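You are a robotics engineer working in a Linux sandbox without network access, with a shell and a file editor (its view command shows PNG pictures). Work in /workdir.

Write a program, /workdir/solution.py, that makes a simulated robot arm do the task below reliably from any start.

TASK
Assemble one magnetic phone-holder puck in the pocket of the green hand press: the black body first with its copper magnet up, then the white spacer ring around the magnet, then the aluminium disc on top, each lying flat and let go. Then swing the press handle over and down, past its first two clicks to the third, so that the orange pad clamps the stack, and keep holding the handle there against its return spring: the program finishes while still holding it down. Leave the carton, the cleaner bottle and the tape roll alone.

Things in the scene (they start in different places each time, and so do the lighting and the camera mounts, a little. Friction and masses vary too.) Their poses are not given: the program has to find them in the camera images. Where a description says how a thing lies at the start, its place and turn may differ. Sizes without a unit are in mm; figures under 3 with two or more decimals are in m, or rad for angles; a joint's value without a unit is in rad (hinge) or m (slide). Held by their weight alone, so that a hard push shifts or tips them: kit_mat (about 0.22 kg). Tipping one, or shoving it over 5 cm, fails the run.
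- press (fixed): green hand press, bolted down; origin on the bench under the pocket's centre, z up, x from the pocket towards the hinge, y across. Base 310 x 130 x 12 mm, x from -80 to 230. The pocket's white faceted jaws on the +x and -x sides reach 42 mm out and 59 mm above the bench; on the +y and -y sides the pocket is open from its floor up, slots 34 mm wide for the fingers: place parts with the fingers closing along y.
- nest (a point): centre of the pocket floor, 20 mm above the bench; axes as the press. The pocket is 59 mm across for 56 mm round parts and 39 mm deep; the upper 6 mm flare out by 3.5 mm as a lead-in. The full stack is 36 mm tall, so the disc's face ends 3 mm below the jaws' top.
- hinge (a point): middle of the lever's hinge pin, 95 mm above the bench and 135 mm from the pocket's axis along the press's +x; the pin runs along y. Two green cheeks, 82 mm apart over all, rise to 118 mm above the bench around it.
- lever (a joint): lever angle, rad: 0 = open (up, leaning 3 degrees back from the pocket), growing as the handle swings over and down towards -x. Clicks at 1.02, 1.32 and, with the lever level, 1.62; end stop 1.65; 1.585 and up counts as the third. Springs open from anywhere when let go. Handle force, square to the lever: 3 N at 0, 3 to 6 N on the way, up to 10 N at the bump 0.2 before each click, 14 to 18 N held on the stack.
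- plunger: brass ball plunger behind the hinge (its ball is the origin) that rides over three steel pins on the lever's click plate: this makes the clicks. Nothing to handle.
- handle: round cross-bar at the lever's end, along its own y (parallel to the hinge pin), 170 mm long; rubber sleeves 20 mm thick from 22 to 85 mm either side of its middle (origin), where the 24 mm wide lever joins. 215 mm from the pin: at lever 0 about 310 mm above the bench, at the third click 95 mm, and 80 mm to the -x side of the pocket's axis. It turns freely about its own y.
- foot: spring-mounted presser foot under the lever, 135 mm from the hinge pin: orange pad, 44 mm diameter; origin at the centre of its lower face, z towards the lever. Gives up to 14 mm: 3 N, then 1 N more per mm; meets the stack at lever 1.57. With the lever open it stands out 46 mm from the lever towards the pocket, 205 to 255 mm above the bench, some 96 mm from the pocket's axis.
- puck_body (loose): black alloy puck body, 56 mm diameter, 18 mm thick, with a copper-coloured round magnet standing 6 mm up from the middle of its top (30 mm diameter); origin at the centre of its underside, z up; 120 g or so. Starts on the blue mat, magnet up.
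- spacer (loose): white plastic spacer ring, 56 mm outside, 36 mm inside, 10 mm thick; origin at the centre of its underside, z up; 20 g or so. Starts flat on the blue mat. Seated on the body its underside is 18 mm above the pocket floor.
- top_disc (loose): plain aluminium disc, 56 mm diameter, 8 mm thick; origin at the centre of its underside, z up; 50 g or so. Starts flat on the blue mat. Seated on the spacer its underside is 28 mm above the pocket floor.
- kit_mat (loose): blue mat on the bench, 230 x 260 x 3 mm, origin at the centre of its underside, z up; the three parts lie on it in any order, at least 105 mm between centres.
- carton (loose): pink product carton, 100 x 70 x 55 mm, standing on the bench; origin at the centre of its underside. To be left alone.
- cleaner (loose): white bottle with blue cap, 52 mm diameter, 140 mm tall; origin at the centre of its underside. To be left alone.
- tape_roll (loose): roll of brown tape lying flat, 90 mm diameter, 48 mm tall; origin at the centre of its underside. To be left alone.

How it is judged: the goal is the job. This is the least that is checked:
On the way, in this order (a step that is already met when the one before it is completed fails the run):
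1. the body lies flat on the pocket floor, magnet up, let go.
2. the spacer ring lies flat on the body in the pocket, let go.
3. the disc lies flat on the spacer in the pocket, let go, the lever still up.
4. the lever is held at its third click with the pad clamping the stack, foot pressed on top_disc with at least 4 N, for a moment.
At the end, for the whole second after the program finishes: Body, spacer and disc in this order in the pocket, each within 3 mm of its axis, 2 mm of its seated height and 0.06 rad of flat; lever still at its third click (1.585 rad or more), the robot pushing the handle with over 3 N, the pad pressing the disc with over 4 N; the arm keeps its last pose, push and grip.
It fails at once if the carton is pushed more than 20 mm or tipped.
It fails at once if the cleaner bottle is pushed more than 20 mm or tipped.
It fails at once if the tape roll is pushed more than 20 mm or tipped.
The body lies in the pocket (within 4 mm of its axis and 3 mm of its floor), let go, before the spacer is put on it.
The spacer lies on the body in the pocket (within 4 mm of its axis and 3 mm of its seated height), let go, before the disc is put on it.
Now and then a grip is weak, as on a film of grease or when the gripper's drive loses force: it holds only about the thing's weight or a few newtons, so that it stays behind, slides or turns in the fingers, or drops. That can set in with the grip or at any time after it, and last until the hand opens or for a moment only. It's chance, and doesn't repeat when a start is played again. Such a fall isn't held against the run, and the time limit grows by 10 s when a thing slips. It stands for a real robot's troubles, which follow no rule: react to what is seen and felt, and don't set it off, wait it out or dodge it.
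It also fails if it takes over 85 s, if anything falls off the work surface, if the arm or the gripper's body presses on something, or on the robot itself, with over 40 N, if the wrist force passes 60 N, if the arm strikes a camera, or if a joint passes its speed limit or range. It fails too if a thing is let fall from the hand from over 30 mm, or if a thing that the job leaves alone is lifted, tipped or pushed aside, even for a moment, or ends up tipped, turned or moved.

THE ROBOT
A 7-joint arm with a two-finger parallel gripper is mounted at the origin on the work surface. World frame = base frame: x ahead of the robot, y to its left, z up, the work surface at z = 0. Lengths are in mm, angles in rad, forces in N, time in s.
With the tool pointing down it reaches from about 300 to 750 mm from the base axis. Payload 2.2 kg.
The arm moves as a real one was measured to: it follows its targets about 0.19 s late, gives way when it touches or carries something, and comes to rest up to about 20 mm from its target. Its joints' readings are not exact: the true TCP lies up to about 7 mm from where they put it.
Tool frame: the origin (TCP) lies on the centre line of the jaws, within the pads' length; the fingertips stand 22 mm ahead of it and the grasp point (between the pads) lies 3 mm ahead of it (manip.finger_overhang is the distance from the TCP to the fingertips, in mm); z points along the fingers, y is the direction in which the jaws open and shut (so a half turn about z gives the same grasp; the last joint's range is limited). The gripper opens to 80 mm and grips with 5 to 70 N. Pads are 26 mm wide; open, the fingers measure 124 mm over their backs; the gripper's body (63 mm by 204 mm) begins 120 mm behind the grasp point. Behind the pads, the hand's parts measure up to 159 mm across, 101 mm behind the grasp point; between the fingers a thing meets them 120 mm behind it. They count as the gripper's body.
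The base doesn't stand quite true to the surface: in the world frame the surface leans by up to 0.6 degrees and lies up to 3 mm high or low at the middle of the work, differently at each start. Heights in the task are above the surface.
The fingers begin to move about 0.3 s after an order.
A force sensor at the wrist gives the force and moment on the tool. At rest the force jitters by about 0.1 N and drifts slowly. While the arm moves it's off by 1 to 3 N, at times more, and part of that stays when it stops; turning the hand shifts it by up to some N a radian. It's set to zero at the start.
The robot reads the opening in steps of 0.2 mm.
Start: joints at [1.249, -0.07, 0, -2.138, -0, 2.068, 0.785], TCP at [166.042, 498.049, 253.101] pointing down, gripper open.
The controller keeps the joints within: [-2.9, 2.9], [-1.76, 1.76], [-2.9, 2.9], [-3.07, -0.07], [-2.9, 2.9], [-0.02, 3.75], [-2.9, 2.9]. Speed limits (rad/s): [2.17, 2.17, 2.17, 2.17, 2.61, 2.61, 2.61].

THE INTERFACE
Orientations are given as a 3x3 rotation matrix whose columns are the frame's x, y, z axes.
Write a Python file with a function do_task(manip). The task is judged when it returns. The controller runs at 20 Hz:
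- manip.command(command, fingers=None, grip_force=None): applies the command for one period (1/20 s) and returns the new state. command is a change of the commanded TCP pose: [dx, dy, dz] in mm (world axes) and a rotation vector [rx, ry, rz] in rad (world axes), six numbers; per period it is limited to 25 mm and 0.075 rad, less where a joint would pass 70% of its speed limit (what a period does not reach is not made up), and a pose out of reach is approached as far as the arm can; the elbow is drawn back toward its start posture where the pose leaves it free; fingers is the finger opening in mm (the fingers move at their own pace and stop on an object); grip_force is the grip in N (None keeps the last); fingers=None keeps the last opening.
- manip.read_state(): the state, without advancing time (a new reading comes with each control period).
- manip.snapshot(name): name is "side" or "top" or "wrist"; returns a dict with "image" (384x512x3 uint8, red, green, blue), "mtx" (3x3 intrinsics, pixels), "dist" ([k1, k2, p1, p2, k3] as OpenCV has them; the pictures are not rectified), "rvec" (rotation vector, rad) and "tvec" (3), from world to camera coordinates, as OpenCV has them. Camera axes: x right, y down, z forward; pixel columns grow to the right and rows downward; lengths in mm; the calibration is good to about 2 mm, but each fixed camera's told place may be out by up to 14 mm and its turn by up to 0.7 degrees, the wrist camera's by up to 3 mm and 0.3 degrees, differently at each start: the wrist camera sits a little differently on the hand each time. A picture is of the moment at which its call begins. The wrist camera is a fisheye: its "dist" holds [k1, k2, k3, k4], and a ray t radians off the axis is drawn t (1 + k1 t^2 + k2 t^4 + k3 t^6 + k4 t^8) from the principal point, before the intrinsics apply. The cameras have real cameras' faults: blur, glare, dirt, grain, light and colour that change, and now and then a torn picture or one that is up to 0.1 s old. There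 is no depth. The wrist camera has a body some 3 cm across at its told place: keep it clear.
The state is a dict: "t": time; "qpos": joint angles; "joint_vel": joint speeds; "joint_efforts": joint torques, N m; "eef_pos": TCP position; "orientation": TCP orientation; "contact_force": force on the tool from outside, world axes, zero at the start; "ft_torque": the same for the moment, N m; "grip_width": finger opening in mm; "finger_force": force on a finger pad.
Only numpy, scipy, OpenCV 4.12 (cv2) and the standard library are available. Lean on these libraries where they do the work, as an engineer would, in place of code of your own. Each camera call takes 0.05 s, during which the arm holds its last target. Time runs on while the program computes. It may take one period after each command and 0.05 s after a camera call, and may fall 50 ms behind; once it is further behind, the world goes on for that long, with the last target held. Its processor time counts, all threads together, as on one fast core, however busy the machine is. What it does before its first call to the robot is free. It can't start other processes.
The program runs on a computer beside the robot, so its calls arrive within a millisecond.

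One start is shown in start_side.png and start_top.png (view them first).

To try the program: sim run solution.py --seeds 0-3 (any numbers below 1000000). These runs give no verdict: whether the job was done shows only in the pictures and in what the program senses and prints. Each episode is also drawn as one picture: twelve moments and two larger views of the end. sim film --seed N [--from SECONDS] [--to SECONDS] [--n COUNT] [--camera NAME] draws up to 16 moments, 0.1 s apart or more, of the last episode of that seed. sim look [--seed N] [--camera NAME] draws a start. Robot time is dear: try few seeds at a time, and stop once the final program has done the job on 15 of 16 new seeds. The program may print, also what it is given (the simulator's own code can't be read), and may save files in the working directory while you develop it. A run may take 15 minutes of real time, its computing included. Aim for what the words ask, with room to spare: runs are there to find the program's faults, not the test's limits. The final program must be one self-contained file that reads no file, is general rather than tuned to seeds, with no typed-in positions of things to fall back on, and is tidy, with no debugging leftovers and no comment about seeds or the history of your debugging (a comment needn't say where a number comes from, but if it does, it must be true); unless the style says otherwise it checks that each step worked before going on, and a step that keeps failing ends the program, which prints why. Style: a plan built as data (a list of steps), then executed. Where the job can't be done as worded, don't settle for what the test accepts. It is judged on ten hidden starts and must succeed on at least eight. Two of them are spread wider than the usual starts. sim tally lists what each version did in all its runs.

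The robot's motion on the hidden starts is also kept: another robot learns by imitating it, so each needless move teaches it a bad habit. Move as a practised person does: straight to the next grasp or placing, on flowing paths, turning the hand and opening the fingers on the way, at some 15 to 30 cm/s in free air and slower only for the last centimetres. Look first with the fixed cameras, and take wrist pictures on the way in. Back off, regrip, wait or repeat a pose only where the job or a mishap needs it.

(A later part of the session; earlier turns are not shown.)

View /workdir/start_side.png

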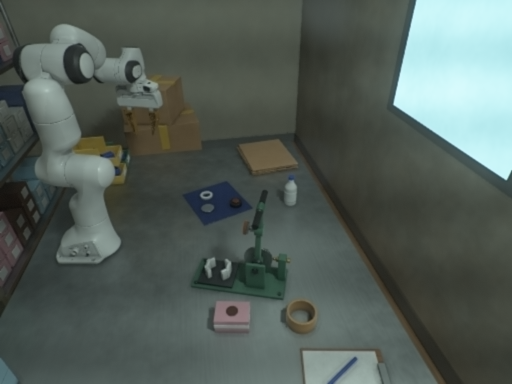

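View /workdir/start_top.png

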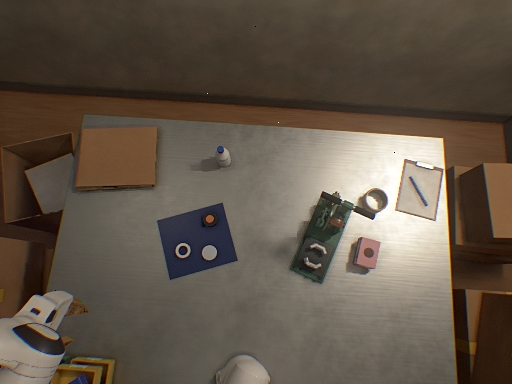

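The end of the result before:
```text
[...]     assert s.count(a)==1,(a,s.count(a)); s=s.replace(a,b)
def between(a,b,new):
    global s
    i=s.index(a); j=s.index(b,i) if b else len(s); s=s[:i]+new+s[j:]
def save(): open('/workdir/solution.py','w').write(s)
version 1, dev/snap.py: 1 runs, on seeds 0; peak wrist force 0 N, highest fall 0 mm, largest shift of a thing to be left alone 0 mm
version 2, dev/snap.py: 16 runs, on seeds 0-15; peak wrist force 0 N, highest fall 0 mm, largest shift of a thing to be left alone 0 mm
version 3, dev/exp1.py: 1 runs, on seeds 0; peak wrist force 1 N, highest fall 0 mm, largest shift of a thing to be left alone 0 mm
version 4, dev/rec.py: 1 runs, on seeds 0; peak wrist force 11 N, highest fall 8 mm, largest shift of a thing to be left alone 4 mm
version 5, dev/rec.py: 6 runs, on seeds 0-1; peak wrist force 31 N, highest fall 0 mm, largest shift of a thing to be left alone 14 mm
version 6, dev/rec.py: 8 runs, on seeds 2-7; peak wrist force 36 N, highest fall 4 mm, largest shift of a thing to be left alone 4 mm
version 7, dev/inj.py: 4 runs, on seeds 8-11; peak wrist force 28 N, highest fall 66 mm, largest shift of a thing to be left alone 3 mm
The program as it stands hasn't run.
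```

```bash
cd /workdir && cat /tmp/o.txt | cut -c1-220 | head -80; sim --help; ls data | head -80; ls
```

```text
seed 10: ran (88.58 s, 0.18 s of it while the program computed)
  peaks (forces smoothed over 0.04 s; joint_speed as a share of its limit): {'wrist_N': 17.9, 'joint_speed': 0.6}
  printed:
    3.63 touch body [0.1 1.3 5.8] [583.4 248.9   3. ]
    4.38 held [-0.8  0.4 22.8] 53.11 30.035103212067042
    INJECT body 6.38
    7.13 7.1 s, seat the body: the body slipped out of the fingers
    16.18 tamp body 7.9
    19.73 touch body [0.  0.1 4.9] [ 501.  -245.    25.8]
    20.48 held [ 0.  -0.  22.9] 53.11 29.998079985380173
    23.28 seat body [ 0.2 -0.7  8.6] [ 500.86 -245.1     1.66   -0.51]
    23.73 23.7 s, seat the body: the body was felt +9 mm from its seat
    30.13 touch body [-0.2 -0.3  4.5] [ 503.1 -228.2   60.7]
    31.43 31.4 s, grip the body: the fingers shut to 0 mm, so not on the body
    37.73 touch body [-0.1 -0.   4.5] [ 505.2 -227.2   60.7]
    39.03 39.0 s, grip the body: the fingers shut to 0 mm, so not on the body
    42.38 tamp body 8.1
    45.93 touch body [-0.1 -0.2  4.9] [ 500.9 -245.1   25.7]
    46.68 held [ 0.   0.  22.9] 53.11 29.99891549348831
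    49.48 seat body [1.5 0.  1.4] [ 501.01 -244.79    2.01   -0.51]
    54.28 touch spacer [ 1.2 -3.2  1.7] [539.8 382.2   8.8]
    55.03 held [ 1.8  0.1 23.7] 50.172000000000004 30.0367002737039
    INJECT spacer 57.28
    58.08 58.1 s, seat the spacer: the spacer slipped out of the fingers
    61.33 touch spacer [ 0.3 -0.7 -2.6] [ 535.3 -138.     6.2]
    62.08 held [ 1.1 -0.1 25. ] 49.72 30.001511704176664
    65.13 seat spacer [ 0.5 -0.1  6.4] [ 501.04 -245.42    1.28   -0.51]
    65.63 65.6 s, seat the spacer: the spacer was felt +6 mm from its seat
    69.08 tamp spacer 5.5
    72.53 touch spacer [-0.1 -0.1  5.5] [ 501.  -245.4   43.4]
    73.28 held [ 1.2  0.7 24.1] 49.72 30.000622908119112
    75.88 seat spacer [-0.2 -0.4  7.3] [ 500.85 -245.08    1.39   -0.51]
    76.38 76.4 s, seat the spacer: the spacer was felt +7 mm from its seat
    79.83 tamp spacer 5.3
    83.33 touch spacer [-0.2 -0.1  4.4] [ 500.9 -245.1   43.4]
    84.08 held [ 0.6  0.8 24.4] 49.946 30.07450854828221
    86.78 seat spacer [ 0.5 -0.2  5.4] [ 500.72 -244.88    1.89   -0.51]
    87.28 87.3 s, seat the spacer: the spacer was felt +5 mm from its seat
    87.28 Giving up: could not seat the spacer in 4 tries.
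    /workdir/data/rec_1799228469734.pkl
seed 11: ran (47.12 s, 0.32 s of it while the program computed)
  peaks (forces smoothed over 0.04 s; joint_speed as a share of its limit): {'wrist_N': 26.35, 'joint_speed': 0.6}
  printed:
    3.62 touch body [-1.4  1.   1.6] [504.4 233.8   0.5]
    4.37 held [ 2.   3.1 22.3] 53.11 30.219285412458703
    INJECT body 6.22
    6.97 7.0 s, seat the body: the body slipped out of the fingers
    9.62 tamp body 4.0
    14.62 touch spacer [ 0.7 -0.5 -1. ] [426.5 291.6   2. ]
    15.37 held [ 2.9  3.  23.1] 52.657999999999994 29.999907889869064
    INJECT spacer 17.22
    18.02 18.0 s, seat the spacer: the spacer slipped out of the fingers
    20.72 tamp spacer 3.8
    25.37 touch disc [ 0.6 -0.  -1.2] [409.  208.3   2. ]
    26.12 held [ 1.6  3.3 23.7] 52.205999999999996 30.00061109662056
    INJECT disc 27.97
    28.67 28.7 s, seat the disc: the disc slipped out of the fingers
    31.12 tamp disc 4.2
    35.97 handle 16.046 [-6.   3.4  1.9]
    INJECT handle 37.27
    40.97 41.0 s, swing the lever to the third click: the handle slipped in the fingers
    42.37 handle 16.046 [-0.6  0.2 -0.1]
    45.72 end 1.683 [-3.9  3.3 21.7]
    45.72 Done at 45.7 s: holding the handle down with 22 N.
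    /workdir/data/rec_1799228386156.pkl
seed 10 drawn, picture: /workdir/pics/film_37_10.png
seed 11 drawn, picture: /workdir/pics/film_37_11.png
2 run
usage: sim [-h] {run,look,film,tally} ...

positional arguments:
  {run,look,film,tally}

options:
  -h, --help            show this help message and exit
exp1.pkl
r0.pkl
r0.txt
r1.pkl
r1.txt
r10.pkl
r10.txt
r11.pkl
r11.txt
r2.pkl
r2.txt
r3.pkl
r3.txt
r4.pkl
r4.txt
r5.pkl
r5.txt
r6.pkl
r6.txt
r7.pkl
r7.txt
r8.pkl
r8.txt
r9.pkl
r9.txt
rA.pkl
rB.pkl
s0.pkl
s1.pkl
s10.pkl
s11.pkl
s12.pkl
s13.pkl
s14.pkl
s15.pkl
s2.pkl
s3.pkl
s4.pkl
s5.pkl
s6.pkl
s7.pkl
s8.pkl
s9.pkl
data
dev
pics
solution.py
start_side.png
start_top.png
```

```bash
cd /workdir && sim film --help; for s in 2 3 6 7; do cat data/r$s.txt | cut -c1-120; sim film --seed $s --camera top --from 0 --to 22 --n 2; done; cat dev/show.py dev/fing.py dev/rec.py
```

```text
usage: sim film [-h] [--seed SEED] [--from START] [--to STOP] [--n N]
                [--camera CAMERA]

options:
  -h, --help       show this help message and exit
  --seed SEED
  --from START
  --to STOP
  --n N
  --camera CAMERA
0.00   top body [588. 339.   3.] 0.62
0.00   top spacer [654. 258.   3.] 0.79
0.00   top disc [540. 219.   3.] 0.83
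0.00   top press [ 452. -236.    0.] -0.56 0.7 0.88 0.73
1.93   part body [582.7 330.7   3. ] 0.9 0.94 True
2.12   part body [582.  331.6   3. ] 0.9 0.94 True
2.33   part body [581.1 332.    3. ] 0.89 0.92 True
2.52   part body [580.2 332.    3. ] 0.85 0.9 True
2.73   part body [578.7 332.3   5.5] 0.81 0.85 True
2.92   part body [578.8 332.4   5.8] 0.77 0.79 True
3.67 touch body [-0.4  2.   2.7] [578.8 332.3   5.5]
4.42   part body [579.9 336.1   8.2] 0.69 0.79 True
4.42 held [-0.2  2.5 22.9] 53.11 30.042613044788595
6.97   at [-17.   45.5 105. ] [-1.2 -0.4  1.2]
7.03   at [-14.5  34.  105. ] [-1.4 -0.4 -0.1]
7.08   at [-11.9  23.7 104.8] [-0.8 -0.1  0. ]
7.08   press [ 447.  -248.     1.1] -0.525 0.88 0.8
7.17   at [-14.7  11.4 106.4] [-0.3 -0.4  0. ]
7.22   at [-13.9   6.7 104. ] [-0.4 -0.5  0.4]
7.28   at [-12.5   4.1 100.1] [-0.6 -0.6  1.2]
7.28   press [ 449.2 -240.1   -1.2] -0.534 0.87 0.85
7.38   at [-8.3 -2.3 88.4] [-0.2 -0.1  1.2]
7.42   at [-7.5 -3.  80.8] [-0.2 -0.   0. ]
7.47   at [-6.8 -3.  73.5] [ 0.  -0.5 -0.5]
7.47   press [ 449.2 -239.3   -1.2] -0.532 0.88 0.9
7.58   at [-4.8 -5.6 61.3] [ 0.9  0.3 -0.1]
7.62   at [-4.7 -4.8 56.1] [ 0.7  0.6 -0.4]
7.67   at [-4.6 -3.8 52.1] [ 0.5  0.2 -0.6]
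7.67   press [ 449.1 -239.4   -0.9] -0.541 0.87 0.91
7.78   at [-3.8 -1.5 46.7] [ 0.2  0.6 -0.6]
7.83   at [-3.6 -0.6 45.4] [-0.4  0.7 -0.3]
7.88   at [-3.3  0.1 44.7] [-0.3  0.3  0.1]
7.92   at [-2.9  0.6 44.5] [-0.1  0.4  0.2]
7.97   at [-2.4  0.8 44.5] [-0.1  0.5  0.4]
8.03   at [-2.   0.9 44.5] [-0.1  0.4  0.7]
8.07   at [-1.6  0.8 44.3] [-0.1  0.6  0.9]
8.12   at [-1.1  0.6 43.7] [0.  0.8 1.2]
8.18   at [-0.7  0.3 42.6] [0.1 0.5 1.1]
8.22   at [-0.3  0.1 41. ] [-0.1  0.3  0.8]
8.28   at [-0.  -0.2 38.8] [-0.4  0.3  0.7]
8.32   at [ 0.1 -0.4 36.2] [-0.4  0.5  0.5]
8.38   at [ 0.1 -0.7 33.4] [-0.4  0.7  0.3]
8.43   at [ 0.  -0.8 30.4] [0.  0.4 0.3]
8.47   at [ 0.  -0.8 27.4] [0.8 0.  0.6]
8.53   at [ 0.1 -0.7 24.4] [0.8 0.1 0.6]
8.57   at [ 0.1 -0.6 21.6] [ 0.3  0.3 -0.1]
8.62   at [ 0.1 -0.5 18.8] [-0.   0.4 -0.4]
8.68   at [ 0.2 -0.5 16.2] [0.1 0.9 0.1]
8.72   at [ 0.2 -0.5 13.8] [ 0.6  1.  -0.2]
8.78   at [ 0.2 -0.4 11.6] [ 0.4  0.5 -0.4]
8.82   at [ 0.2 -0.4  9.7] [-0.2  0.4  0.1]
8.88   at [ 0.2 -0.3  8. ] [-0.1  0.5  0.2]
8.93   at [ 0.2 -0.3  6.6] [-0.1  0.9  0.2]
8.97   at [ 0.3 -0.2  6.2] [-1.4  1.7  3.8]
9.03   at [ 0.3 -0.3  6.1] [-2.7  2.2  8.4]
9.07   at [ 0.3 -0.3  6.1] [-3.   2.3  9.9]
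9.12   at [ 0.3 -0.2  6. ] [-3.3  2.5 10.9]
9.18   at [ 0.3 -0.3  6. ] [-3.6  2.6 11.9]
9.18 seat body [ 0.3 -0.3  6. ] [ 449.14 -239.74   -1.02   -0.53]
9.68   stack 1.02 -0.09
12.32   part spacer [647.8 255.1   2.2] 0.99 1.0 False
12.53   part spacer [646.7 258.1   2.2] 0.99 1.0 False
12.72   part spacer [645.8 256.2   2.2] 0.97 0.8 False
12.93   part spacer [647.3 255.7   2.2] 0.93 1.0 False
13.68 touch spacer [ 1.3 -2.9  0.2] [646.7 256.2   8.2]
14.43   part spacer [648.9 259.6   2.4] 0.74 0.89 False
14.43 held [ 1.5  3.5 29.6] 49.494 30.00253119156696
14.97 15.0 s, seat the spacer: the grip went weak
15.68   part spacer [648.5 259.7   2.4] 0.72 0.89 False
15.68 held [-0.1  3.5 29.9] 49.72 30.087692168550006
18.02   at [-6.3 47.3 88.1] [-0.9 -0.8  1.1]
18.07   at [-5.  35.7 88.1] [-0.3 -0.9  1. ]
18.12   at [-4.4 25.3 87.6] [0.3 0.  0.3]
18.18   at [-4.2 16.5 86.8] [ 0.9 -0.9 -0. ]
18.18   press [ 449.3 -240.1   -0.2] -0.528 0.89 0.87
18.27   at [-4.3  4.8 82.4] [ 1.  -0.9 -0. ]
18.32   at [-4.2  1.8 79. ] [ 0.4 -0.2  0.4]
18.38   at [-3.6  0.7 74.4] [ 0.1 -0.1  0.7]
18.38   press [ 449.3 -239.8   -1.6] -0.534 0.88 0.91
18.48   at [-3.2  0.5 61.2] [ 0.4  0.6 -0.2]
18.52   at [-3.5  0.5 54.4] [ 0.5  1.7 -2. ]
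18.57   at [-3.6  0.8 48.2] [ 0.1  1.9 -2.7]
18.57   press [ 449.1 -239.4   -1.6] -0.536 0.86 0.88
18.68   at [-3.2  0.7 37.7] [-0.   0.9 -1.3]
18.73   at [-3.1  0.7 33.9] [ 0.2  0.  -0.2]
18.77   at [-2.8  0.7 31. ] [ 0.3  0.2 -0.1]
18.77   press [ 449.2 -239.2   -1.3] -0.539 0.83 0.92
18.88   at [-1.9  0.6 27.5] [-0.   0.  -0.1]
18.93   at [-1.6  0.5 26.5] [-0.4 -0.5 -0. ]
18.98   at [-1.2  0.5 25.7] [-0.4 -0.2  0.1]
19.02   at [-0.8  0.5 24.7] [-0.5 -0.3  0.2]
19.07   at [-0.5  0.6 23.3] [-0.8 -0.8  0.2]
19.12   at [-0.4  0.7 21.5] [-0.5 -1.1  0.6]
19.18   at [-0.4  0.8 19.3] [-0.3 -0.7  0.8]
19.23   at [-0.6  0.8 16.8] [-0.5 -0.7  0.9]
19.27   at [-0.7  0.8 14.1] [-0.2 -1.1  0.9]
19.32   at [-0.8  0.8 11.3] [-0.1 -1.1  1. ]
19.38   at [-0.   0.8  9.2] [-0.1 -0.7  1.5]
19.43   at [0.1 0.8 7.2] [-0.2 -0.6  0.7]
19.48   at [0.2 0.7 5.4] [-0.2 -0.8  0.2]
19.52   at [0.2 0.6 3.6] [-0.2 -0.9  0.5]
19.57   at [0.2 0.5 2. ] [-0.1 -1.   0.2]
19.62   at [0.2 0.4 0.5] [-0.1 -1.1  0.1]
19.68   at [ 0.2  0.3 -0.9] [-0.  -1.2  0.4]
19.73   at [ 0.2  0.3 -2.2] [-0.1 -1.3  0.7]
19.77   at [ 0.2  0.3 -3.5] [-0.  -1.3  0.8]
19.82   at [ 0.3  0.3 -4.5] [-0.5 -0.6  3.9]
19.82 seat spacer [ 0.3  0.3 -4.5] [ 449.17 -239.38   -1.29   -0.54]
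20.32   stack 0.95 0.52
22.68   part disc [534.2 216.2   6.7] 0.98 1.0 False
22.88   part disc [534.8 216.5   6.7] 0.98 1.0 False
23.07   part disc [534.7 217.2   6.7] 0.98 1.0 True
23.27   part disc [534.3 217.7   6.7] 0.97 1.0 False
24.12 touch disc [ 1.3 -1.3 -1.8] [534.7 217.2   8.2]
24.88   part disc [536.5 220.9   4.9] 0.64 0.82 True
24.88 held [ 2.4  3.2 25. ] 49.268 30.00357538690878
26.98   at [-17.6  47.   78. ] [-1.8 -0.9 -0.9]
27.02   at [-13.5  35.9  79.1] [-0.7 -0.8 -0.4]
27.07   at [-10.1  25.6  79.3] [0.1 0.1 0.1]
27.12   at [-7.6 16.6 78.4] [0.3 0.4 0.5]
27.18   at [-6.4  9.5 76.3] [ 0.4 -0.6  0.7]
27.23   at [-5.9  4.5 72.9] [ 0.5 -1.2  0.7]
27.23   press [ 448.8 -240.2   -0.7] -0.536 0.84 0.9
27.32   at [-4.9  0.2 63.3] [ 0.2 -0.6 -0.1]
27.38   at [-4.4 -0.5 57.7] [-0.7  0.5  0.1]
27.43   at [-3.7 -0.3 51.8] [-1.5  0.4  0.2]
27.43   press [ 449.1 -239.8   -1.6] -0.542 0.84 0.85
27.52   at [-2.8  0.6 39.9] [-0.8  0.1  0.1]
27.57   at [-2.8  1.  34.7] [-0.  -0.3 -0.6]
27.62   at [-2.5  1.3 30.3] [ 0.1 -0.4 -0.8]
27.62   press [ 449.2 -239.5   -1.1] -0.542 0.83 0.91
27.73   at [-1.8  1.3 22.8] [ 0.3  0.2 -0.1]
27.77   at [-1.7  1.1 20.1] [0.3 0.4 0.1]
27.82   at [-1.5  1.  17.9] [-0.2 -0.2 -0. ]
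27.82   press [ 449.4 -239.6   -3.1] -0.542 0.83 0.93
27.93   at [-1.1  0.7 14.3] [-0.4 -0.  -0. ]
27.98   at [-1.1  0.5 12.7] [0.  0.3 0.3]
28.02   at [-0.9  0.5 11.1] [0.1 0.1 0.7]
28.07   at [-0.8  0.5  9.3] [ 0.  -0.   0.9]
28.12   at [-0.9  0.6  7.4] [-0.2 -0.   0.8]
28.18   at [-1.   0.6  5.5] [-0.1 -0.   0.4]
28.23   at [-1.   0.6  3.8] [ 0.4 -0.2  0.6]
28.27   at [-1.   0.6  2.1] [ 0.3 -0.4  1. ]
28.32   at [-1.   0.7  0.6] [-0.2 -0.5  1. ]
28.38   at [-0.8  0.6 -0.6] [-0.4 -0.   4.3]
28.38 seat disc [-0.8  0.6 -0.6] [ 449.17 -239.63   -1.29   -0.54]
28.88   stack 0.02 0.54
32.67 handle 13.333999999999998 [-6.4  3.7  2.3]
32.73   swing 0.005 0.009 [0. 0.] [-7.5  0.1  2.5] 13.333999999999998 64.99778964556754
32.77   swing 0.015 0.009 [0. 0.] [-7.5  0.1  2.5] 13.333999999999998 64.99781680293381
32.83   swing 0.03 0.01 [0. 0.] [-5.9  0.2  2.1] 13.333999999999998 64.99771445989609
32.88   swing 0.05 0.014 [0. 0.] [-1.5  0.1  0.1] 13.333999999999998 64.99788282439113
32.92   swing 0.075 0.016 [0. 0.] [ 2.3 -0.1 -1.3] 13.333999999999998 64.9978594109416
32.98   swing 0.105 0.019 [0. 0.] [ 3.2  0.3 -1.1] 13.333999999999998 64.99769115820527
33.02   swing 0.14 0.026 [0. 0.] [ 3.5  0.6 -0.8] 13.333999999999998 64.9981452897191
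33.08   swing 0.18 0.039 [0. 0.] [ 4.   0.4 -0.7] 13.333999999999998 64.99845949932933
33.12   swing 0.225 0.059 [0. 0.] [ 4.2  0.4 -1.1] 13.333999999999998 64.99854236841202
33.17   swing 0.27 0.085 [0. 0.] [ 4.7  0.8 -1.1] 13.333999999999998 64.99883081763983
33.23   swing 0.315 0.118 [0. 0.] [ 5.3  0.8 -1.4] 13.333999999999998 64.99921208247542
33.27   swing 0.36 0.157 [0. 0.] [ 5.   1.  -1.9] 13.333999999999998 64.99949214980006
33.33   swing 0.405 0.199 [0. 0.] [ 4.2  1.8 -2. ] 13.333999999999998 64.99978210777044
33.38   swing 0.45 0.244 [-0.  0.] [ 4.   1.8 -1.6] 13.333999999999998 64.99966632574797
33.42   swing 0.495 0.29 [-0.  0.] [ 3.8  1.5 -0.9] 13.333999999999998 64.99958485364914
33.48   swing 0.54 0.335 [-0.  0.] [ 4.2  1.6 -0.3] 13.333999999999998 64.99995963647962
33.52   swing 0.585 0.38 [-0.  0.] [ 4.3  0.9 -0.2] 13.333999999999998 64.99946879222989
33.58   swing 0.63 0.424 [-0.  0.] [ 4.   0.4 -0.7] 13.333999999999998 64.99950919300318
33.62   swing 0.675 0.468 [-0.  0.] [ 4.1  0.4 -0.8] 13.333999999999998 64.99806988053024
33.67   swing 0.72 0.511 [-0.  0.] [ 4.2 -0.3 -0.4] 13.333999999999998 64.99586376361549
33.73   swing 0.765 0.553 [-0.  0.] [ 4.6 -1.2 -0.4] 13.333999999999998 64.99696643091738
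33.77   swing 0.81 0.594 [-0.  0.] [ 4.4 -1.3 -0.5] 13.333999999999998 64.99865734018385
33.83   swing 0.855 0.635 [-0.1  0. ] [ 4.  -1.1  0.5] 13.333999999999998 65.00024400651455
33.88   swing 0.9 0.675 [-0.1  0. ] [ 3.6 -1.3  1.2] 13.333999999999998 65.00096904113889
33.92   swing 0.945 0.714 [-0.1  0. ] [ 3.4 -1.3  1.3] 13.333999999999998 65.00150400213897
33.98   swing 0.99 0.753 [-0.1  0. ] [ 3.9 -1.1  2.7] 13.333999999999998 65.00185743905604
34.02   swing 1.035 0.789 [-0.1  0. ] [ 4.6 -0.7  4.3] 13.333999999999998 65.00182416290045
34.08   swing 1.08 0.819 [-0.1  0. ] [5.1 0.1 6.6] 13.333999999999998 65.00217539258301
34.12   swing 1.125 0.853 [-0.1  0. ] [4.3 0.7 8.8] 13.333999999999998 65.0022691860795
34.17   swing 1.17 0.892 [0. 0.] [2.5 0.5 9. ] 13.333999999999998 65.00252041965723
34.23   swing 1.215 0.936 [0.3 0. ] [2.1 0.9 8.3] 13.333999999999998 65.00257191248238
34.27   swing 1.26 0.984 [0.6 0. ] [2.2 1.4 7.2] 13.333999999999998 65.0029837153852
34.33   swing 1.305 1.036 [0.6 0. ] [0.8 0.5 8.4] 13.333999999999998 65.00327702611685
34.38   swing 1.35 1.086 [0.9 0. ] [-1.6  0.  10.6] 13.333999999999998 65.00355938449502
34.42   swing 1.395 1.13 [1.7 0. ] [-2.9  0.5 11.8] 13.333999999999998 65.00429095700383
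34.48   swing 1.44 1.172 [2.8 0. ] [-2.9  0.9 11. ] 13.333999999999998 65.00516932457685
34.52   swing 1.483 1.216 [3.8 0. ] [-3.2  2.3  9.6] 13.333999999999998 65.00730140134692
34.58   swing 1.523 1.263 [4.7 0. ] [-4.1  3.9  8.8] 13.333999999999998 65.00984748825431
34.62   swing 1.559 1.312 [5.5 0.3] [-2.6  3.9  7.2] 13.333999999999998 65.0112533569336
34.67   swing 1.591 1.36 [6.  0.6] [-0.7  3.7  6.4] 13.333999999999998 65.01276355236769
34.73   swing 1.618 1.403 [6.  0.8] [-1.4  3.4  8.4] 13.333999999999998 65.0146385282278
34.77   swing 1.643 1.442 [6.1 1. ] [-1.4  3.  10.1] 13.333999999999998 65.01527985557914
34.83   swing 1.664 1.477 [6.2 1.1] [-1.1  3.1  9.7] 13.333999999999998 65.0152112916112
34.88   swing 1.683 1.511 [6.2 1.2] [-1.5  3.1  9.1] 13.333999999999998 65.01551007851958
34.92   swing 1.698 1.542 [6.3 1.3] [-1.5  3.3  8.3] 13.333999999999998 65.01566151157022
34.98   swing 1.711 1.57 [6.3 1.5] [-1.6  3.7  7.4] 13.333999999999998 65.01573231071234
35.02   swing 1.724 1.594 [6.3 1.7] [-2.1  3.6  8.3] 13.333999999999998 65.01544134691358
35.08   swing 1.736 1.612 [6.3 2. ] [-2.7  3.4  9.8] 13.333999999999998 65.01545051112771
35.12   swing 1.749 1.625 [6.3 2.1] [-3.3  3.5 11.4] 13.333999999999998 65.01543212682009
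35.17   swing 1.761 1.634 [6.5 2.3] [-4.4  3.7 13.9] 13.333999999999998 65.01547928899527
35.23   swing 1.772 1.638 [6.8 2.6] [-5.   3.8 16.1] 13.333999999999998 65.01540013588965
35.27   swing 1.779 1.642 [7.2 2.8] [-5.   3.6 17.3] 13.333999999999998 65.01564530655742
35.33   swing 1.785 1.645 [7.7 3.1] [-5.3  3.4 17.7] 13.333999999999998 65.01555802300572
35.38   swing 1.79 1.648 [8.2 3.2] [-5.8  3.5 18.2] 13.333999999999998 65.01557243987918
35.42   swing 1.795 1.651 [8.7 3.4] [-6.   3.1 18.5] 13.333999999999998 65.01568048261106
35.83 end 1.661 [-2.4  4.1 19.2]
35.83 Done at 35.8 s: holding the handle down with 19 N.
picture: /workdir/pics/part_0_2.png
0.00   top body [396. 261.   3.] 0.76
0.00   top spacer [480. 375.   3.] 0.74
0.00   top disc [390. 351.   3.] 0.87
0.00   top press [ 417. -117.    0.] -0.335 0.73 0.93 0.79
1.77   part body [404.4 272.6   3. ] 0.75 0.75 True
1.97   part body [403.3 273.1   3. ] 0.93 0.96 True
2.17   part body [407.5 270.9   3. ] 0.94 0.94 True
2.37   part body [401.4 272.8   3. ] 0.94 0.96 True
2.57   part body [401.3 272.8   1.3] 0.94 1.0 True
2.77   part body [400.8 273.6   1.5] 0.93 0.96 True
3.67 touch body [-0.9  0.9  0.1] [401.3 272.8   1.5]
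4.42   part body [401.5 276.4   1.6] 0.77 0.92 True
4.42 held [ 0.8  2.6 23.1] 53.11 30.01007587314234
6.22   at [-19.5  46.2 104.2] [-1.1 -0.3 -0.2]
6.27   at [-15.7  35.7 105.1] [-0.9  0.9 -0.3]
6.32   at [-12.3  26.2 105.5] [-0.3  0.9 -0.1]
6.32   press [ 424.3 -105.     1.5] -0.296 0.87 0.7
6.42   at [ -8.9  10.5 100.5] [ 0.5  0.2 -0.1]
6.47   at [-8.3  5.5 97.9] [ 0.7 -0.5 -0.1]
6.52   at [-7.3  3.5 94.3] [-0.2 -0.7  0.2]
6.52   press [ 423.9 -105.5   -0.5] -0.311 0.91 0.65
6.62   at [-5.1  4.1 84.3] [0.4 0.3 0.4]
6.67   at [-4.6  3.9 78.1] [1.1 1.4 0. ]
6.72   at [-4.   3.8 72.2] [ 0.5  0.8 -0.5]
6.72   press [ 423.4 -106.    -2.7] -0.314 0.88 0.67
6.82   at [-3.2  3.7 62.4] [ 0.   0.4 -0.6]
6.87   at [-3.1  3.3 58.1] [-0.   0.  -0.9]
6.92   at [-2.8  2.9 54.6] [ 0.4  0.  -0.5]
6.92   press [ 422.7 -103.3   -2.5] -0.3 0.86 0.55
7.02   at [-1.8  1.9 50.6] [ 0.5 -0.2  0.1]
7.07   at [-1.6  1.4 49. ] [ 0.1 -0.4  0.3]
7.12   at [-1.2  1.  47.9] [ 0.1 -0.1  0.2]
7.12   press [ 423.6 -104.    -2.7] -0.315 0.87 0.64
7.22   at [-0.4  0.4 46.5] [ 0.1  0.1 -0. ]
7.27   at [-0.3  0.1 45.1] [-0.1  0.   0.1]
7.32   at [-0.2  0.2 43.4] [-0.4 -0.1  0.4]
7.37   at [-0.1  0.4 41.1] [-0.3 -0.1  0.6]
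7.42   at [-0.3  0.5 38.4] [-0.2  0.2  0.3]
7.47   at [-0.5  0.6 35.5] [-0.2  0.4  0.4]
7.52   at [-0.7  0.6 32.5] [0.3 0.4 0. ]
7.57   at [-1.   0.6 29.4] [ 0.3  0.1 -0.4]
7.62   at [-1.1  0.6 26.4] [-0.2  0.  -0. ]
7.67   at [-1.1  0.5 23.6] [-0.5 -0.2  0.3]
7.72   at [-1.1  0.5 20.8] [-0.5 -0.5  0.4]
7.77   at [-1.   0.6 18.1] [-0.4 -0.4  0.3]
7.82   at [-0.9  0.7 15.6] [-0.5 -0.5  0.4]
7.87   at [-0.9  0.7 13.2] [-0.6 -0.6  0.5]
7.92   at [-0.9  0.8 10.9] [-0.6 -0.3  0.6]
7.97   at [-0.9  0.9  9.1] [-0.6  0.1  0.4]
8.02   at [-0.9  0.9  7.4] [-0.6  0.1  0.4]
8.07   at [-0.9  0.9  5.9] [-0.4  0.1  0.4]
8.12   at [-0.8  0.8  4.6] [-0.1 -0.1  0.4]
8.17   at [-0.7  0.8  3.4] [-0.3 -0.2  0.3]
8.22   at [-0.7  0.6  2.3] [-0.5 -0.  -0. ]
8.27   at [-0.5  0.5  1.2] [-0.6  0.2  0.3]
8.32   at [-0.3  0.3  0.1] [-0.3  0.2  0.8]
8.37   at [-0.1  0.4 -0.5] [-1.   0.1  3.8]
8.37 seat body [-0.1  0.4 -0.5] [ 423.58 -105.04   -2.47   -0.31]
8.87   stack 1.25 -0.23
11.37   part spacer [485.3 388.3   2. ] 0.99 1.0 False
11.57   part spacer [485.5 388.4   2. ] 0.99 1.0 False
11.77   part spacer [485. 389.   2.] 0.98 1.0 False
< truncated lines 279-623 >
...6.6   3. ] 0.9 0.98 True
2.16   part body [514.8 307.4   3. ] 0.88 0.98 True
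2.36   part body [512.7 307.3   3. ] 0.9 1.0 True
2.56   part body [511.5 307.4   4.3] 0.87 0.98 True
2.76   part body [511.7 307.4   4.2] 0.83 1.0 True
3.51 touch body [0.3 0.8 5.6] [511.7 307.4   4.2]
4.26   part body [511.1 310.7   9.8] 0.68 0.81 True
4.26 held [-0.3  1.8 22.8] 53.11 30.014063937083506
5.61   at [-25.8  53.3 100.3] [-0.4  0.4 -0.7]
5.66   at [-20.   42.5 103.6] [-0.  -0.1 -0.5]
5.71   at [-14.3  32.6 106.1] [-0.5 -0.9 -0.2]
5.71   press [528.2  43.8   3.2] -0.488 0.73 0.63
5.81   at [ -8.   15.4 110.9] [-0.4 -1.5  0.6]
5.86   at [ -5.6   8.7 109.6] [-0.5 -1.2  1.7]
5.91   at [ -3.9   4.1 107.2] [-0.  -0.2  1.1]
5.91   press [530.8  42.9   4.3] -0.476 0.86 0.86
6.01   at [-3.6 -1.1 97.4] [0.1 0.1 0.8]
6.06   at [-3.7 -2.2 91.2] [0.2 0.6 0.2]
6.11   at [-3.7 -2.3 84.6] [ 0.1  0.5 -0.6]
6.11   press [530.4  43.4   4.2] -0.475 0.84 0.86
6.21   at [-4.8 -2.  69.9] [ 0.1  0.8 -0.6]
6.26   at [-5.  -1.9 63.8] [-0.   1.5 -0.6]
6.31   at [-4.8 -1.5 58.7] [-0.1  0.7 -0.1]
6.31   press [530.3  44.1   4.3] -0.473 0.85 0.8
6.41   at [-3.8 -1.2 51.3] [ 0.3  0.  -0.4]
6.46   at [-3.5 -1.3 49. ] [ 0.4 -0.1 -0.3]
6.51   at [-3.  -1.3 47.5] [ 0.2  0.  -0.1]
6.51   press [529.2  45.7   4. ] -0.452 0.83 0.7
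6.61   at [-2.  -1.4 46.3] [ 0.2 -0.   0.4]
6.66   at [-1.6 -1.4 46.2] [ 0.4 -0.1  0.9]
6.71   at [-1.2 -1.2 46. ] [0.1 0.  0.5]
6.71   press [529.5  45.5   3.5] -0.457 0.86 0.73
6.81   at [-0.3 -0.7 44.5] [-0.1 -0.1  0.4]
6.86   at [-0.1 -0.5 43.1] [ 0.1 -0.3  0.7]
6.91   at [ 0.1 -0.1 41.3] [ 0.1 -0.1  0.7]
6.96   at [ 0.1  0.2 38.7] [-0.6 -0.2  0.8]
7.01   at [ 0.   0.3 35.8] [-0.7 -0.1  0.7]
7.06   at [-0.1  0.3 32.5] [-0.8  0.2  0.6]
7.11   at [-0.3  0.2 29.2] [-0.7  0.3  0.5]
7.16   at [-0.4  0.1 26.1] [-0.4  0.3  0.1]
7.21   at [-0.5  0.1 23.1] [-0.5 -0.2  0. ]
7.26   at [-0.4 -0.  20.2] [-0.2 -0.3  0.2]
7.31   at [-0.4 -0.1 17.6] [0.1 0.1 0.4]
7.36   at [-0.3 -0.1 15.1] [0.3 0.4 0.2]
7.41   at [-0.2 -0.1 12.8] [-0.1  0.3 -0.2]
7.46   at [-0.2 -0.1 10.8] [-0.4 -0.1 -0.2]
7.51   at [-0.1 -0.1  9.1] [-0.4 -0.1 -0.2]
7.56   at [-0.1 -0.1  7.6] [-0.3 -0.1  0. ]
7.61   at [-0.1 -0.1  6.2] [-0.   0.2  0.2]
7.66   at [-0.  0.  5.] [0.  0.5 0.1]
7.71   at [0.  0.1 3.9] [0.1 0.4 0.1]
7.76   at [0.  0.1 2.8] [-0.   0.2  0.1]
7.81   at [0.  0.2 1.6] [-0.   0.3  0.2]
7.86   at [-0.   0.2  0.4] [0.2 0.3 0.3]
7.91   at [0.2 0.4 0.1] [0.1 0.3 1.5]
7.96   at [0.5 0.6 0.2] [-0.4  0.1  3.3]
8.01   at [0.7 0.7 0.2] [-1.  -0.2  4.4]
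8.01 seat body [0.7 0.7 0.2] [530.27  44.07   4.2   -0.47]
8.46   stack 0.89 -0.14
10.51   part spacer [494.5 441.8   9.6] 0.99 1.0 False
10.71   part spacer [493.4 447.6   9.6] 0.99 1.0 False
10.91   part spacer [495.4 441.6   9.6] 0.99 1.0 False
11.11   part spacer [494.7 442.1   9.6] 0.97 1.0 False
11.31   part spacer [493.9 442.4   9.6] 0.95 1.0 False
11.96 touch spacer [ 1.3 -0.6  1.8] [494.7 442.1   9.8]
12.71   part spacer [494.2 445.3  11.4] 0.78 0.93 False
12.71 held [ 3.8  1.7 23.5] 52.432 29.99819230986759
13.26 13.3 s, seat the spacer: the grip went weak
13.96   part spacer [492.  445.   11.4] 0.72 0.85 False
13.96 held [ 2.8  1.7 24.1] 49.494 30.369928503730534
15.81   at [-25.3  44.3  87.6] [ 1.3 -0.7  0. ]
15.86   at [-19.9  33.6  88.4] [ 0.9 -0.4  0.7]
15.91   at [-15.   23.6  88.6] [ 0.  -0.   1.4]
15.96   at [-10.8  14.9  87.8] [-0.6 -0.9  1. ]
16.01   at [-7.4  7.9 86.2] [-1.8 -0.9  0.6]
16.01   press [531.2  42.8   4.1] -0.472 0.85 0.86
16.11   at [-3.5 -0.4 80.6] [-1.4 -0.1  0.2]
16.16   at [-3.  -2.1 76.7] [-0.5 -0.1  0.2]
16.21   at [-2.8 -2.2 71.7] [-0.1 -0.1  0. ]
16.21   press [530.4  43.    2.6] -0.481 0.88 0.84
16.31   at [-3.1 -1.9 58.6] [ 0.4  0.1 -0.9]
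16.36   at [-3.6 -2.  51.9] [ 0.1  0.6 -1.7]
16.41   at [-3.8 -1.8 46. ] [ 0.5  0.4 -1.5]
16.41   press [530.4  44.    3.7] -0.475 0.84 0.84
16.51   at [-4.  -1.2 36.6] [ 0.7  0.5 -0.3]
16.56   at [-3.9 -1.1 33.3] [0.3 0.6 0. ]
16.61   at [-3.7 -0.9 30.9] [ 0.1  0.1 -0.3]
16.61   press [530.2  44.1   4.5] -0.473 0.78 0.74
16.71   at [-3.1 -0.7 28.3] [ 0.   0.1 -0.3]
16.76   at [-2.8 -0.7 27.8] [ 0.   0.  -0.1]
16.81   at [-2.4 -0.7 27.5] [ 0.1 -0.   0.2]
16.81   press [530.1  44.2   3.8] -0.477 0.85 0.74
16.91   at [-1.6 -0.6 26.8] [-0.1 -0.1  0.7]
16.96   at [-1.3 -0.5 26.2] [-0.4 -0.2  0.8]
17.01   at [-0.9 -0.4 25.3] [-0.3 -0.3  1. ]
17.06   at [-0.7 -0.1 23.7] [-0.  -0.2  0.9]
17.11   at [-0.5  0.1 21.5] [0.1 0.2 0.6]
17.16   at [-0.4  0.2 18.9] [-0.  -0.3  1.2]
17.21   at [-0.5  0.2 15.9] [ 0.1 -0.6  1.7]
17.26   at [-0.6  0.2 12.8] [ 0.2 -0.3  1.1]
17.31   at [-0.7  0.1  9.9] [ 0.3 -0.3  1. ]
17.36   at [-0.8  0.1  7.2] [ 0.3 -0.2  1.1]
17.41   at [-0.8 -0.   4.9] [-0.2 -0.2  0.7]
17.46   at [-0.7 -0.1  3. ] [-0.4 -0.5  0. ]
17.51   at [-0.7 -0.1  1.4] [-0.4 -0.4 -0.6]
17.56   at [-0.6 -0.   0.5] [-1.  -0.2  2.8]
17.61   at [-0.4  0.   0.5] [-1.7 -0.   6.3]
17.61 seat spacer [-0.4  0.   0.5] [530.36  43.99   3.83  -0.47]
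18.11   stack 0.9 1.31
19.86   part disc [423.7 352.8   9.2] 0.99 1.0 False
20.06   part disc [421.8 358.    9.2] 0.99 1.0 False
20.26   part disc [425.7 353.4   9.2] 0.99 1.0 False
20.46   part disc [422.1 355.2   9.2] 0.99 1.0 False
20.66   part disc [422.8 354.9   9.2] 0.97 1.0 False
21.41 touch disc [ 1.5  0.2 -0.8] [422.8 354.9   9.8]
22.16   part disc [426.2 356.5   8.4] 0.82 0.86 True
22.16 held [-0.4  2.5 24. ] 49.494 30.007000558980508
23.76   at [-34.6  36.5  75.2] [ 0.  -0.1  0. ]
23.81   at [-27.4  27.1  76.5] [ 0.5  0.2 -0.7]
23.86   at [-21.1  18.7  76.7] [ 0.   0.2 -0.9]
23.91   at [-16.2  11.2  76.3] [ 0.  -0.6 -1. ]
23.91   press [531.5  42.7   4.4] -0.474 0.81 0.85
24.01   at [-9.4  0.7 73.5] [-0.1 -0.8 -0.2]
24.06   at [-7.4 -1.9 71.1] [-0.1 -0.4  0.3]
24.11   at [-5.6 -2.5 67.6] [-0.1 -0.4  0.9]
24.11   press [530.8  43.    4.1] -0.477 0.83 0.73
24.21   at [-3.1 -1.5 55.9] [0.2 0.  1.3]
24.26   at [-2.5 -1.3 49.4] [0.6 0.5 0.8]
24.31   at [-2.  -1.1 43. ] [0.8 0.8 0.7]
24.31   press [530.5  43.6   3.8] -0.475 0.81 0.82
24.41   at [-1.9 -0.4 31.2] [ 0.5  0.9 -0.2]
24.46   at [-2.1 -0.3 26.4] [-0.5  0.5 -1.3]
24.51   at [-2.   0.1 22.4] [-0.5 -0.1 -0.9]
24.51   press [530.7  44.3   2.6] -0.472 0.83 0.78
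24.61   at [-2.1  0.4 16. ] [-0.3  0.4 -1.2]
24.66   at [-2.   0.4 13.6] [-0.5  0.2 -1. ]
24.71   at [-1.8  0.4 11.5] [-0.6 -0.1 -0.5]
24.76   at [-1.6  0.4  9.7] [-0.6  0.1 -0.3]
24.81   at [-1.4  0.3  8. ] [-0.4  0.5 -0.4]
24.86   at [-1.2  0.2  6.4] [-0.3  0.5 -0.4]
24.91   at [-1.   0.   4.9] [-0.2  0.4 -0.4]
24.96   at [-0.7  0.1  3.7] [ 0.   0.4 -0.4]
25.01   at [-0.4  0.2  2.6] [ 0.1  0.6 -0.4]
25.06   at [-0.4  0.1  1.3] [-0.4  0.4 -0.8]
25.11   at [-0.4  0.2 -0.1] [-0.5  0.2 -0.8]
25.16   at [-0.2  0.3 -0.8] [-0.9  0.2  2.2]
25.21   at [ 0.1  0.5 -0.7] [-1.3  0.3  4.6]
25.21 seat disc [ 0.1  0.5 -0.7] [530.68  43.57   3.83  -0.48]
25.71   stack 0.1 1.42
29.51 handle 13.333999999999998 [-7.5  1.3  1.9]
29.56   swing 0.005 0.006 [0. 0.] [-7.1 -2.5  1.6] 13.333999999999998 64.97305495664477
29.61   swing 0.015 0.006 [0. 0.] [-6.9 -2.6  1.6] 13.333999999999998 64.97283020988107
29.66   swing 0.03 0.008 [ 0. -0.] [-5.3 -2.3  1.5] 13.333999999999998 64.97318476438522
29.71   swing 0.05 0.01 [ 0. -0.] [-1.  -1.4  0.1] 13.333999999999998 64.97316984459758
29.76   swing 0.075 0.013 [ 0. -0.] [ 2.8 -0.7 -1.1] 13.333999999999998 64.97310725972056
29.81   swing 0.105 0.017 [ 0. -0.] [ 3.8 -0.7 -1.1] 13.333999999999998 64.97316045686603
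29.86   swing 0.14 0.026 [ 0. -0.] [ 4.  -0.8 -1.1] 13.333999999999998 64.97315727174282
29.91   swing 0.18 0.039 [ 0. -0.] [ 4.5 -1.  -1.3] 13.333999999999998 64.97318655252457
29.96   swing 0.225 0.06 [ 0. -0.] [ 5.1 -1.1 -0.7] 13.333999999999998 64.97314017266035
30.01   swing 0.27 0.087 [ 0. -0.] [ 5.3 -0.4 -0.2] 13.333999999999998 64.97318694368005
30.06   swing 0.315 0.12 [ 0. -0.] [ 5.2  0.8 -0.5] 13.333999999999998 64.9732244387269
30.11   swing 0.36 0.159 [ 0. -0.] [ 4.7  0.7 -1. ] 13.333999999999998 64.97321002185345
30.16   swing 0.405 0.202 [ 0. -0.] [ 5.1 -0.7 -1.5] 13.333999999999998 64.97304696589708
30.21   swing 0.45 0.246 [ 0. -0.] [ 5.7 -0.8 -1.5] 13.333999999999998 64.97325768694282
30.26   swing 0.495 0.292 [-0. -0.] [ 5.7 -0.2 -0.9] 13.333999999999998 64.97422417625785
30.31   swing 0.54 0.339 [-0. -0.] [ 5.4 -0.5  0.1] 13.333999999999998 64.97801648452878
30.36   swing 0.585 0.384 [-0. -0.] [ 5.5 -0.9 -0.7] 13.333999999999998 64.97877348214388
30.41   swing 0.63 0.429 [-0. -0.] [ 5.3 -0.4 -1.3] 13.333999999999998 64.97806459665298
30.46   swing 0.675 0.474 [-0.2 -0. ] [ 4.8  0.2 -0.5] 13.333999999999998 64.9742954224348
30.51   swing 0.72 0.518 [-0.2 -0. ] [5.8 0.3 0. ] 13.333999999999998 64.97288189828396
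30.56   swing 0.765 0.561 [-0.2 -0. ] [ 6.6  0.6 -0.1] 13.333999999999998 64.9724771361798
30.61   swing 0.81 0.602 [-0.4 -0. ] [7.  1.4 0. ] 13.333999999999998 64.97253217734396
30.66   swing 0.855 0.643 [-0.6 -0. ] [7.4 2.1 0.6] 13.333999999999998 64.9724393337965
30.71   swing 0.9 0.682 [-0.8 -0. ] [6.5 0.8 1.1] 13.333999999999998 64.97247428633273
30.76   swing 0.945 0.72 [-0.9 -0. ] [ 4.3 -0.9  3.1] 13.333999999999998 64.97254762798548
30.81   swing 0.99 0.757 [-0.9 -0. ] [ 4.4 -1.4  3.9] 13.333999999999998 64.97248247265816
30.86   swing 1.035 0.793 [-0.9 -0. ] [ 6.  -1.7  5.2] 13.333999999999998 64.97252287343144
30.91   swing 1.08 0.824 [-0.9 -0. ] [ 5.7 -1.1  7. ] 13.333999999999998 64.97219201177359
30.96   swing 1.125 0.857 [-0.9 -0. ] [ 5.5 -0.2  6.6] 13.333999999999998 64.97269079089165
31.01   swing 1.17 0.896 [-0.9 -0. ] [ 4.5 -0.1  6.8] 13.333999999999998 64.97294110246003
31.06   swing 1.215 0.94 [-0.9 -0. ] [3.5 0.2 7.1] 13.333999999999998 64.97303562238812
31.11   swing 1.26 0.988 [-0.9 -0. ] [ 3.1 -0.4  7.1] 13.333999999999998 64.97329629957676
31.16   swing 1.305 1.038 [-0.9 -0. ] [ 1.6 -0.7  8.2] 13.333999999999998 64.97307490557432
31.21   swing 1.35 1.088 [-0.8 -0. ] [-0.5 -0.7 10.1] 13.333999999999998 64.97292324900627
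31.26   swing 1.395 1.132 [-0.2 -0. ] [-2.  -1.6 11.1] 13.333999999999998 64.97314704582095
31.31   swing 1.44 1.175 [ 0.7 -0. ] [-3.5 -1.8 11.9] 13.333999999999998 64.97305367141962
31.36   swing 1.483 1.219 [ 1.9 -0. ] [-3.3 -1.6 10.9] 13.333999999999998 64.97325466945767
31.41   swing 1.522 1.266 [ 2.9 -0. ] [-1.4 -0.5  9.3] 13.333999999999998 64.97332820668817
31.46   swing 1.558 1.312 [ 3.3 -0. ] [-0.6  1.2  8. ] 13.333999999999998 64.97322376817465
31.51   swing 1.59 1.359 [ 3.4 -0. ] [-0.7  1.2  7.6] 13.333999999999998 64.9733292683959
31.56   swing 1.618 1.403 [ 3.4 -0. ] [-1.5  0.6  9.4] 13.333999999999998 64.97323170304298
31.61   swing 1.642 1.441 [ 3.6 -0. ] [-2.1  0.  10.4] 13.333999999999998 64.97347734868526
31.66   swing 1.664 1.476 [ 3.9 -0. ] [-2.8  0.2 10.1] 13.333999999999998 64.9734868761152
31.71   swing 1.682 1.509 [ 4.2 -0. ] [-2.7  1.2  9.3] 13.333999999999998 64.97369206510484
31.76   swing 1.698 1.54 [ 4.4 -0. ] [-2.   1.5  8.5] 13.333999999999998 64.97353887185454
31.81   swing 1.711 1.568 [ 4.5 -0. ] [-2.1  1.7  7.6] 13.333999999999998 64.97335514053702
31.86   swing 1.724 1.592 [ 4.5 -0. ] [-2.5  1.7  8.2] 13.333999999999998 64.97300740331411
31.91   swing 1.736 1.61 [ 4.5 -0. ] [-3.   1.6  9.9] 13.333999999999998 64.97311891056597
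31.96   swing 1.749 1.624 [ 4.6 -0. ] [-3.4  1.7 11.2] 13.333999999999998 64.97313763014972
32.01   swing 1.761 1.633 [ 4.8 -0. ] [-4.1  0.9 12.9] 13.333999999999998 64.97314643114805
32.06   swing 1.773 1.639 [ 5.1 -0. ] [-4.9  0.2 15.1] 13.333999999999998 64.97312209568918
32.11   swing 1.781 1.643 [ 5.5 -0. ] [-5.4  0.  17. ] 13.333999999999998 64.9731136020273
32.16   swing 1.788 1.646 [ 6. -0.] [-5.7 -0.  17.4] 13.333999999999998 64.97309541329741
32.21   swing 1.793 1.649 [ 6.6 -0. ] [-5.7 -0.  17.6] 13.333999999999998 64.97296926565468
32.26   swing 1.799 1.652 [ 7.1 -0. ] [-5.5 -0.2 18. ] 13.333999999999998 64.97299348935485
32.31   swing 1.804 1.655 [ 7.6 -0. ] [-5.5 -0.1 18.4] 13.333999999999998 64.97287653386593
32.36   swing 1.808 1.658 [ 8.1 -0. ] [-5.6 -0.3 18.8] 13.333999999999998 64.97275435365736
32.76 end 1.668 [-4.5  0.7 20.2]
32.76 Done at 32.8 s: holding the handle down with 20 N.
picture: /workdir/pics/part_3_7.png
import pickle,sys,numpy as np,cv2
sys.path[:0]=['dev','.']
from plot import plot
import solution as S
log,pics,lines=pickle.load(open('data/r%s.pkl'%sys.argv[1],'rb'))
a,b=(float(sys.argv[2]),float(sys.argv[3])) if len(sys.argv)>2 else (0,99)
g=lambda k:np.array([s[k] for s in log])
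t=g('t');A=g('aim');P=g('eef_pos'); due=np.array([np.interp(t-S.LAG,t,c) for c in A.T]).T
R=np.array([(S.Rotation.from_matrix(s['orientation'])*S.hand_axes(d).inv()).as_rotvec() for s,d in zip(log,due)])
m=(t>=a)&(t<=b)
plot([(n,t[m],y[m]) for n,y in [('z',np.c_[np.minimum(P[:,2],400),np.minimum(A[:,2],400)]),('err',P-due[:,:3]),('trim',g('trim')[:,:3]),('rot',R),('F',g('contact_force')-g('zero')),('speed',np.linalg.norm(np.gradient(P,t,axis=0),axis=1)),('w',np.c_[g('grip_width'),g('finger_force')])]],H=210)
im=[]
for n,st,p in pics:
    if n=='wrist' and a<=st['t']<=b:
        i=p['image'][60:330,130:430,::-1].copy(); cv2.putText(i,'%.2f'%st['t'],(5,15),0,.5,(0,0,255),2); im.append(i)
if im:
    im+=[im[0]*0]*(-len(im)%6); cv2.imwrite('dev/o2.png',np.vstack([np.hstack(im[i:i+6]) for i in range(0,len(im),6)]))
import pickle,sys,numpy as np
sys.path[:0]=['dev','.']
from plot import plot
pan=[]
for n in sys.argv[1:]:
    log=pickle.load(open('data/r%s.pkl'%n,'rb'))[0]; g=lambda k:np.array([s[k] for s in log]); t=g('t')
    pan.append((n+' width, pad force, z/5, Fz',t,np.c_[np.minimum(g('grip_width'),60),g('finger_force'),np.minimum(g('eef_pos')[:,2]/5,60),g('contact_force')[:,2]]))
plot(pan,W=1800,H=330)
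import sys,time,pickle,traceback,builtins
sys.path.insert(0,'/workdir')
import solution,numpy; numpy.set_printoptions(suppress=True)
class Tap:
    def __init__(s,m): s.m=m; s.log=[]; s.pics=[]; s.finger_overhang=m.finger_overhang; s.arm=None
    def read_state(s): return s.m.read_state()
    def command(s,c,fingers=None,grip_force=None):
        st=s.m.command(c,fingers=fingers,grip_force=grip_force); a=s.arm
        s.log.append(dict(st,cmd=c,aim=sys._getframe(1).f_locals['aim'].copy(),trim=a.trim.copy(),zero=a.zero.copy(),fingers=fingers)); return st
    def snapshot(s,n):
        st=s.m.read_state(); p=s.m.snapshot(n); s.pics.append((n,st,p)); return p
def do_task(m):
    t=Tap(m); init=solution.Arm.__init__; lines=[]
    def i2(self,mm): t.arm=self; init(self,mm)
    solution.Arm.__init__=i2
    def pr(*a):
        l='%.2f '%(t.log[-1]['t'] if t.log else 0)+' '.join(map(str,a)); lines.append(l)
        if not str(a[0]).startswith(' '): print(l)
    solution.print=pr
    try: solution.do_task(t)
    except Exception: print(traceback.format_exc())
    finally:
        solution.Arm.__init__=init
        fn='/workdir/data/rec_%d.pkl'%int(time.time()*1000); pickle.dump((t.log,t.pics,lines),open(fn,'wb')); print(fn)
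```

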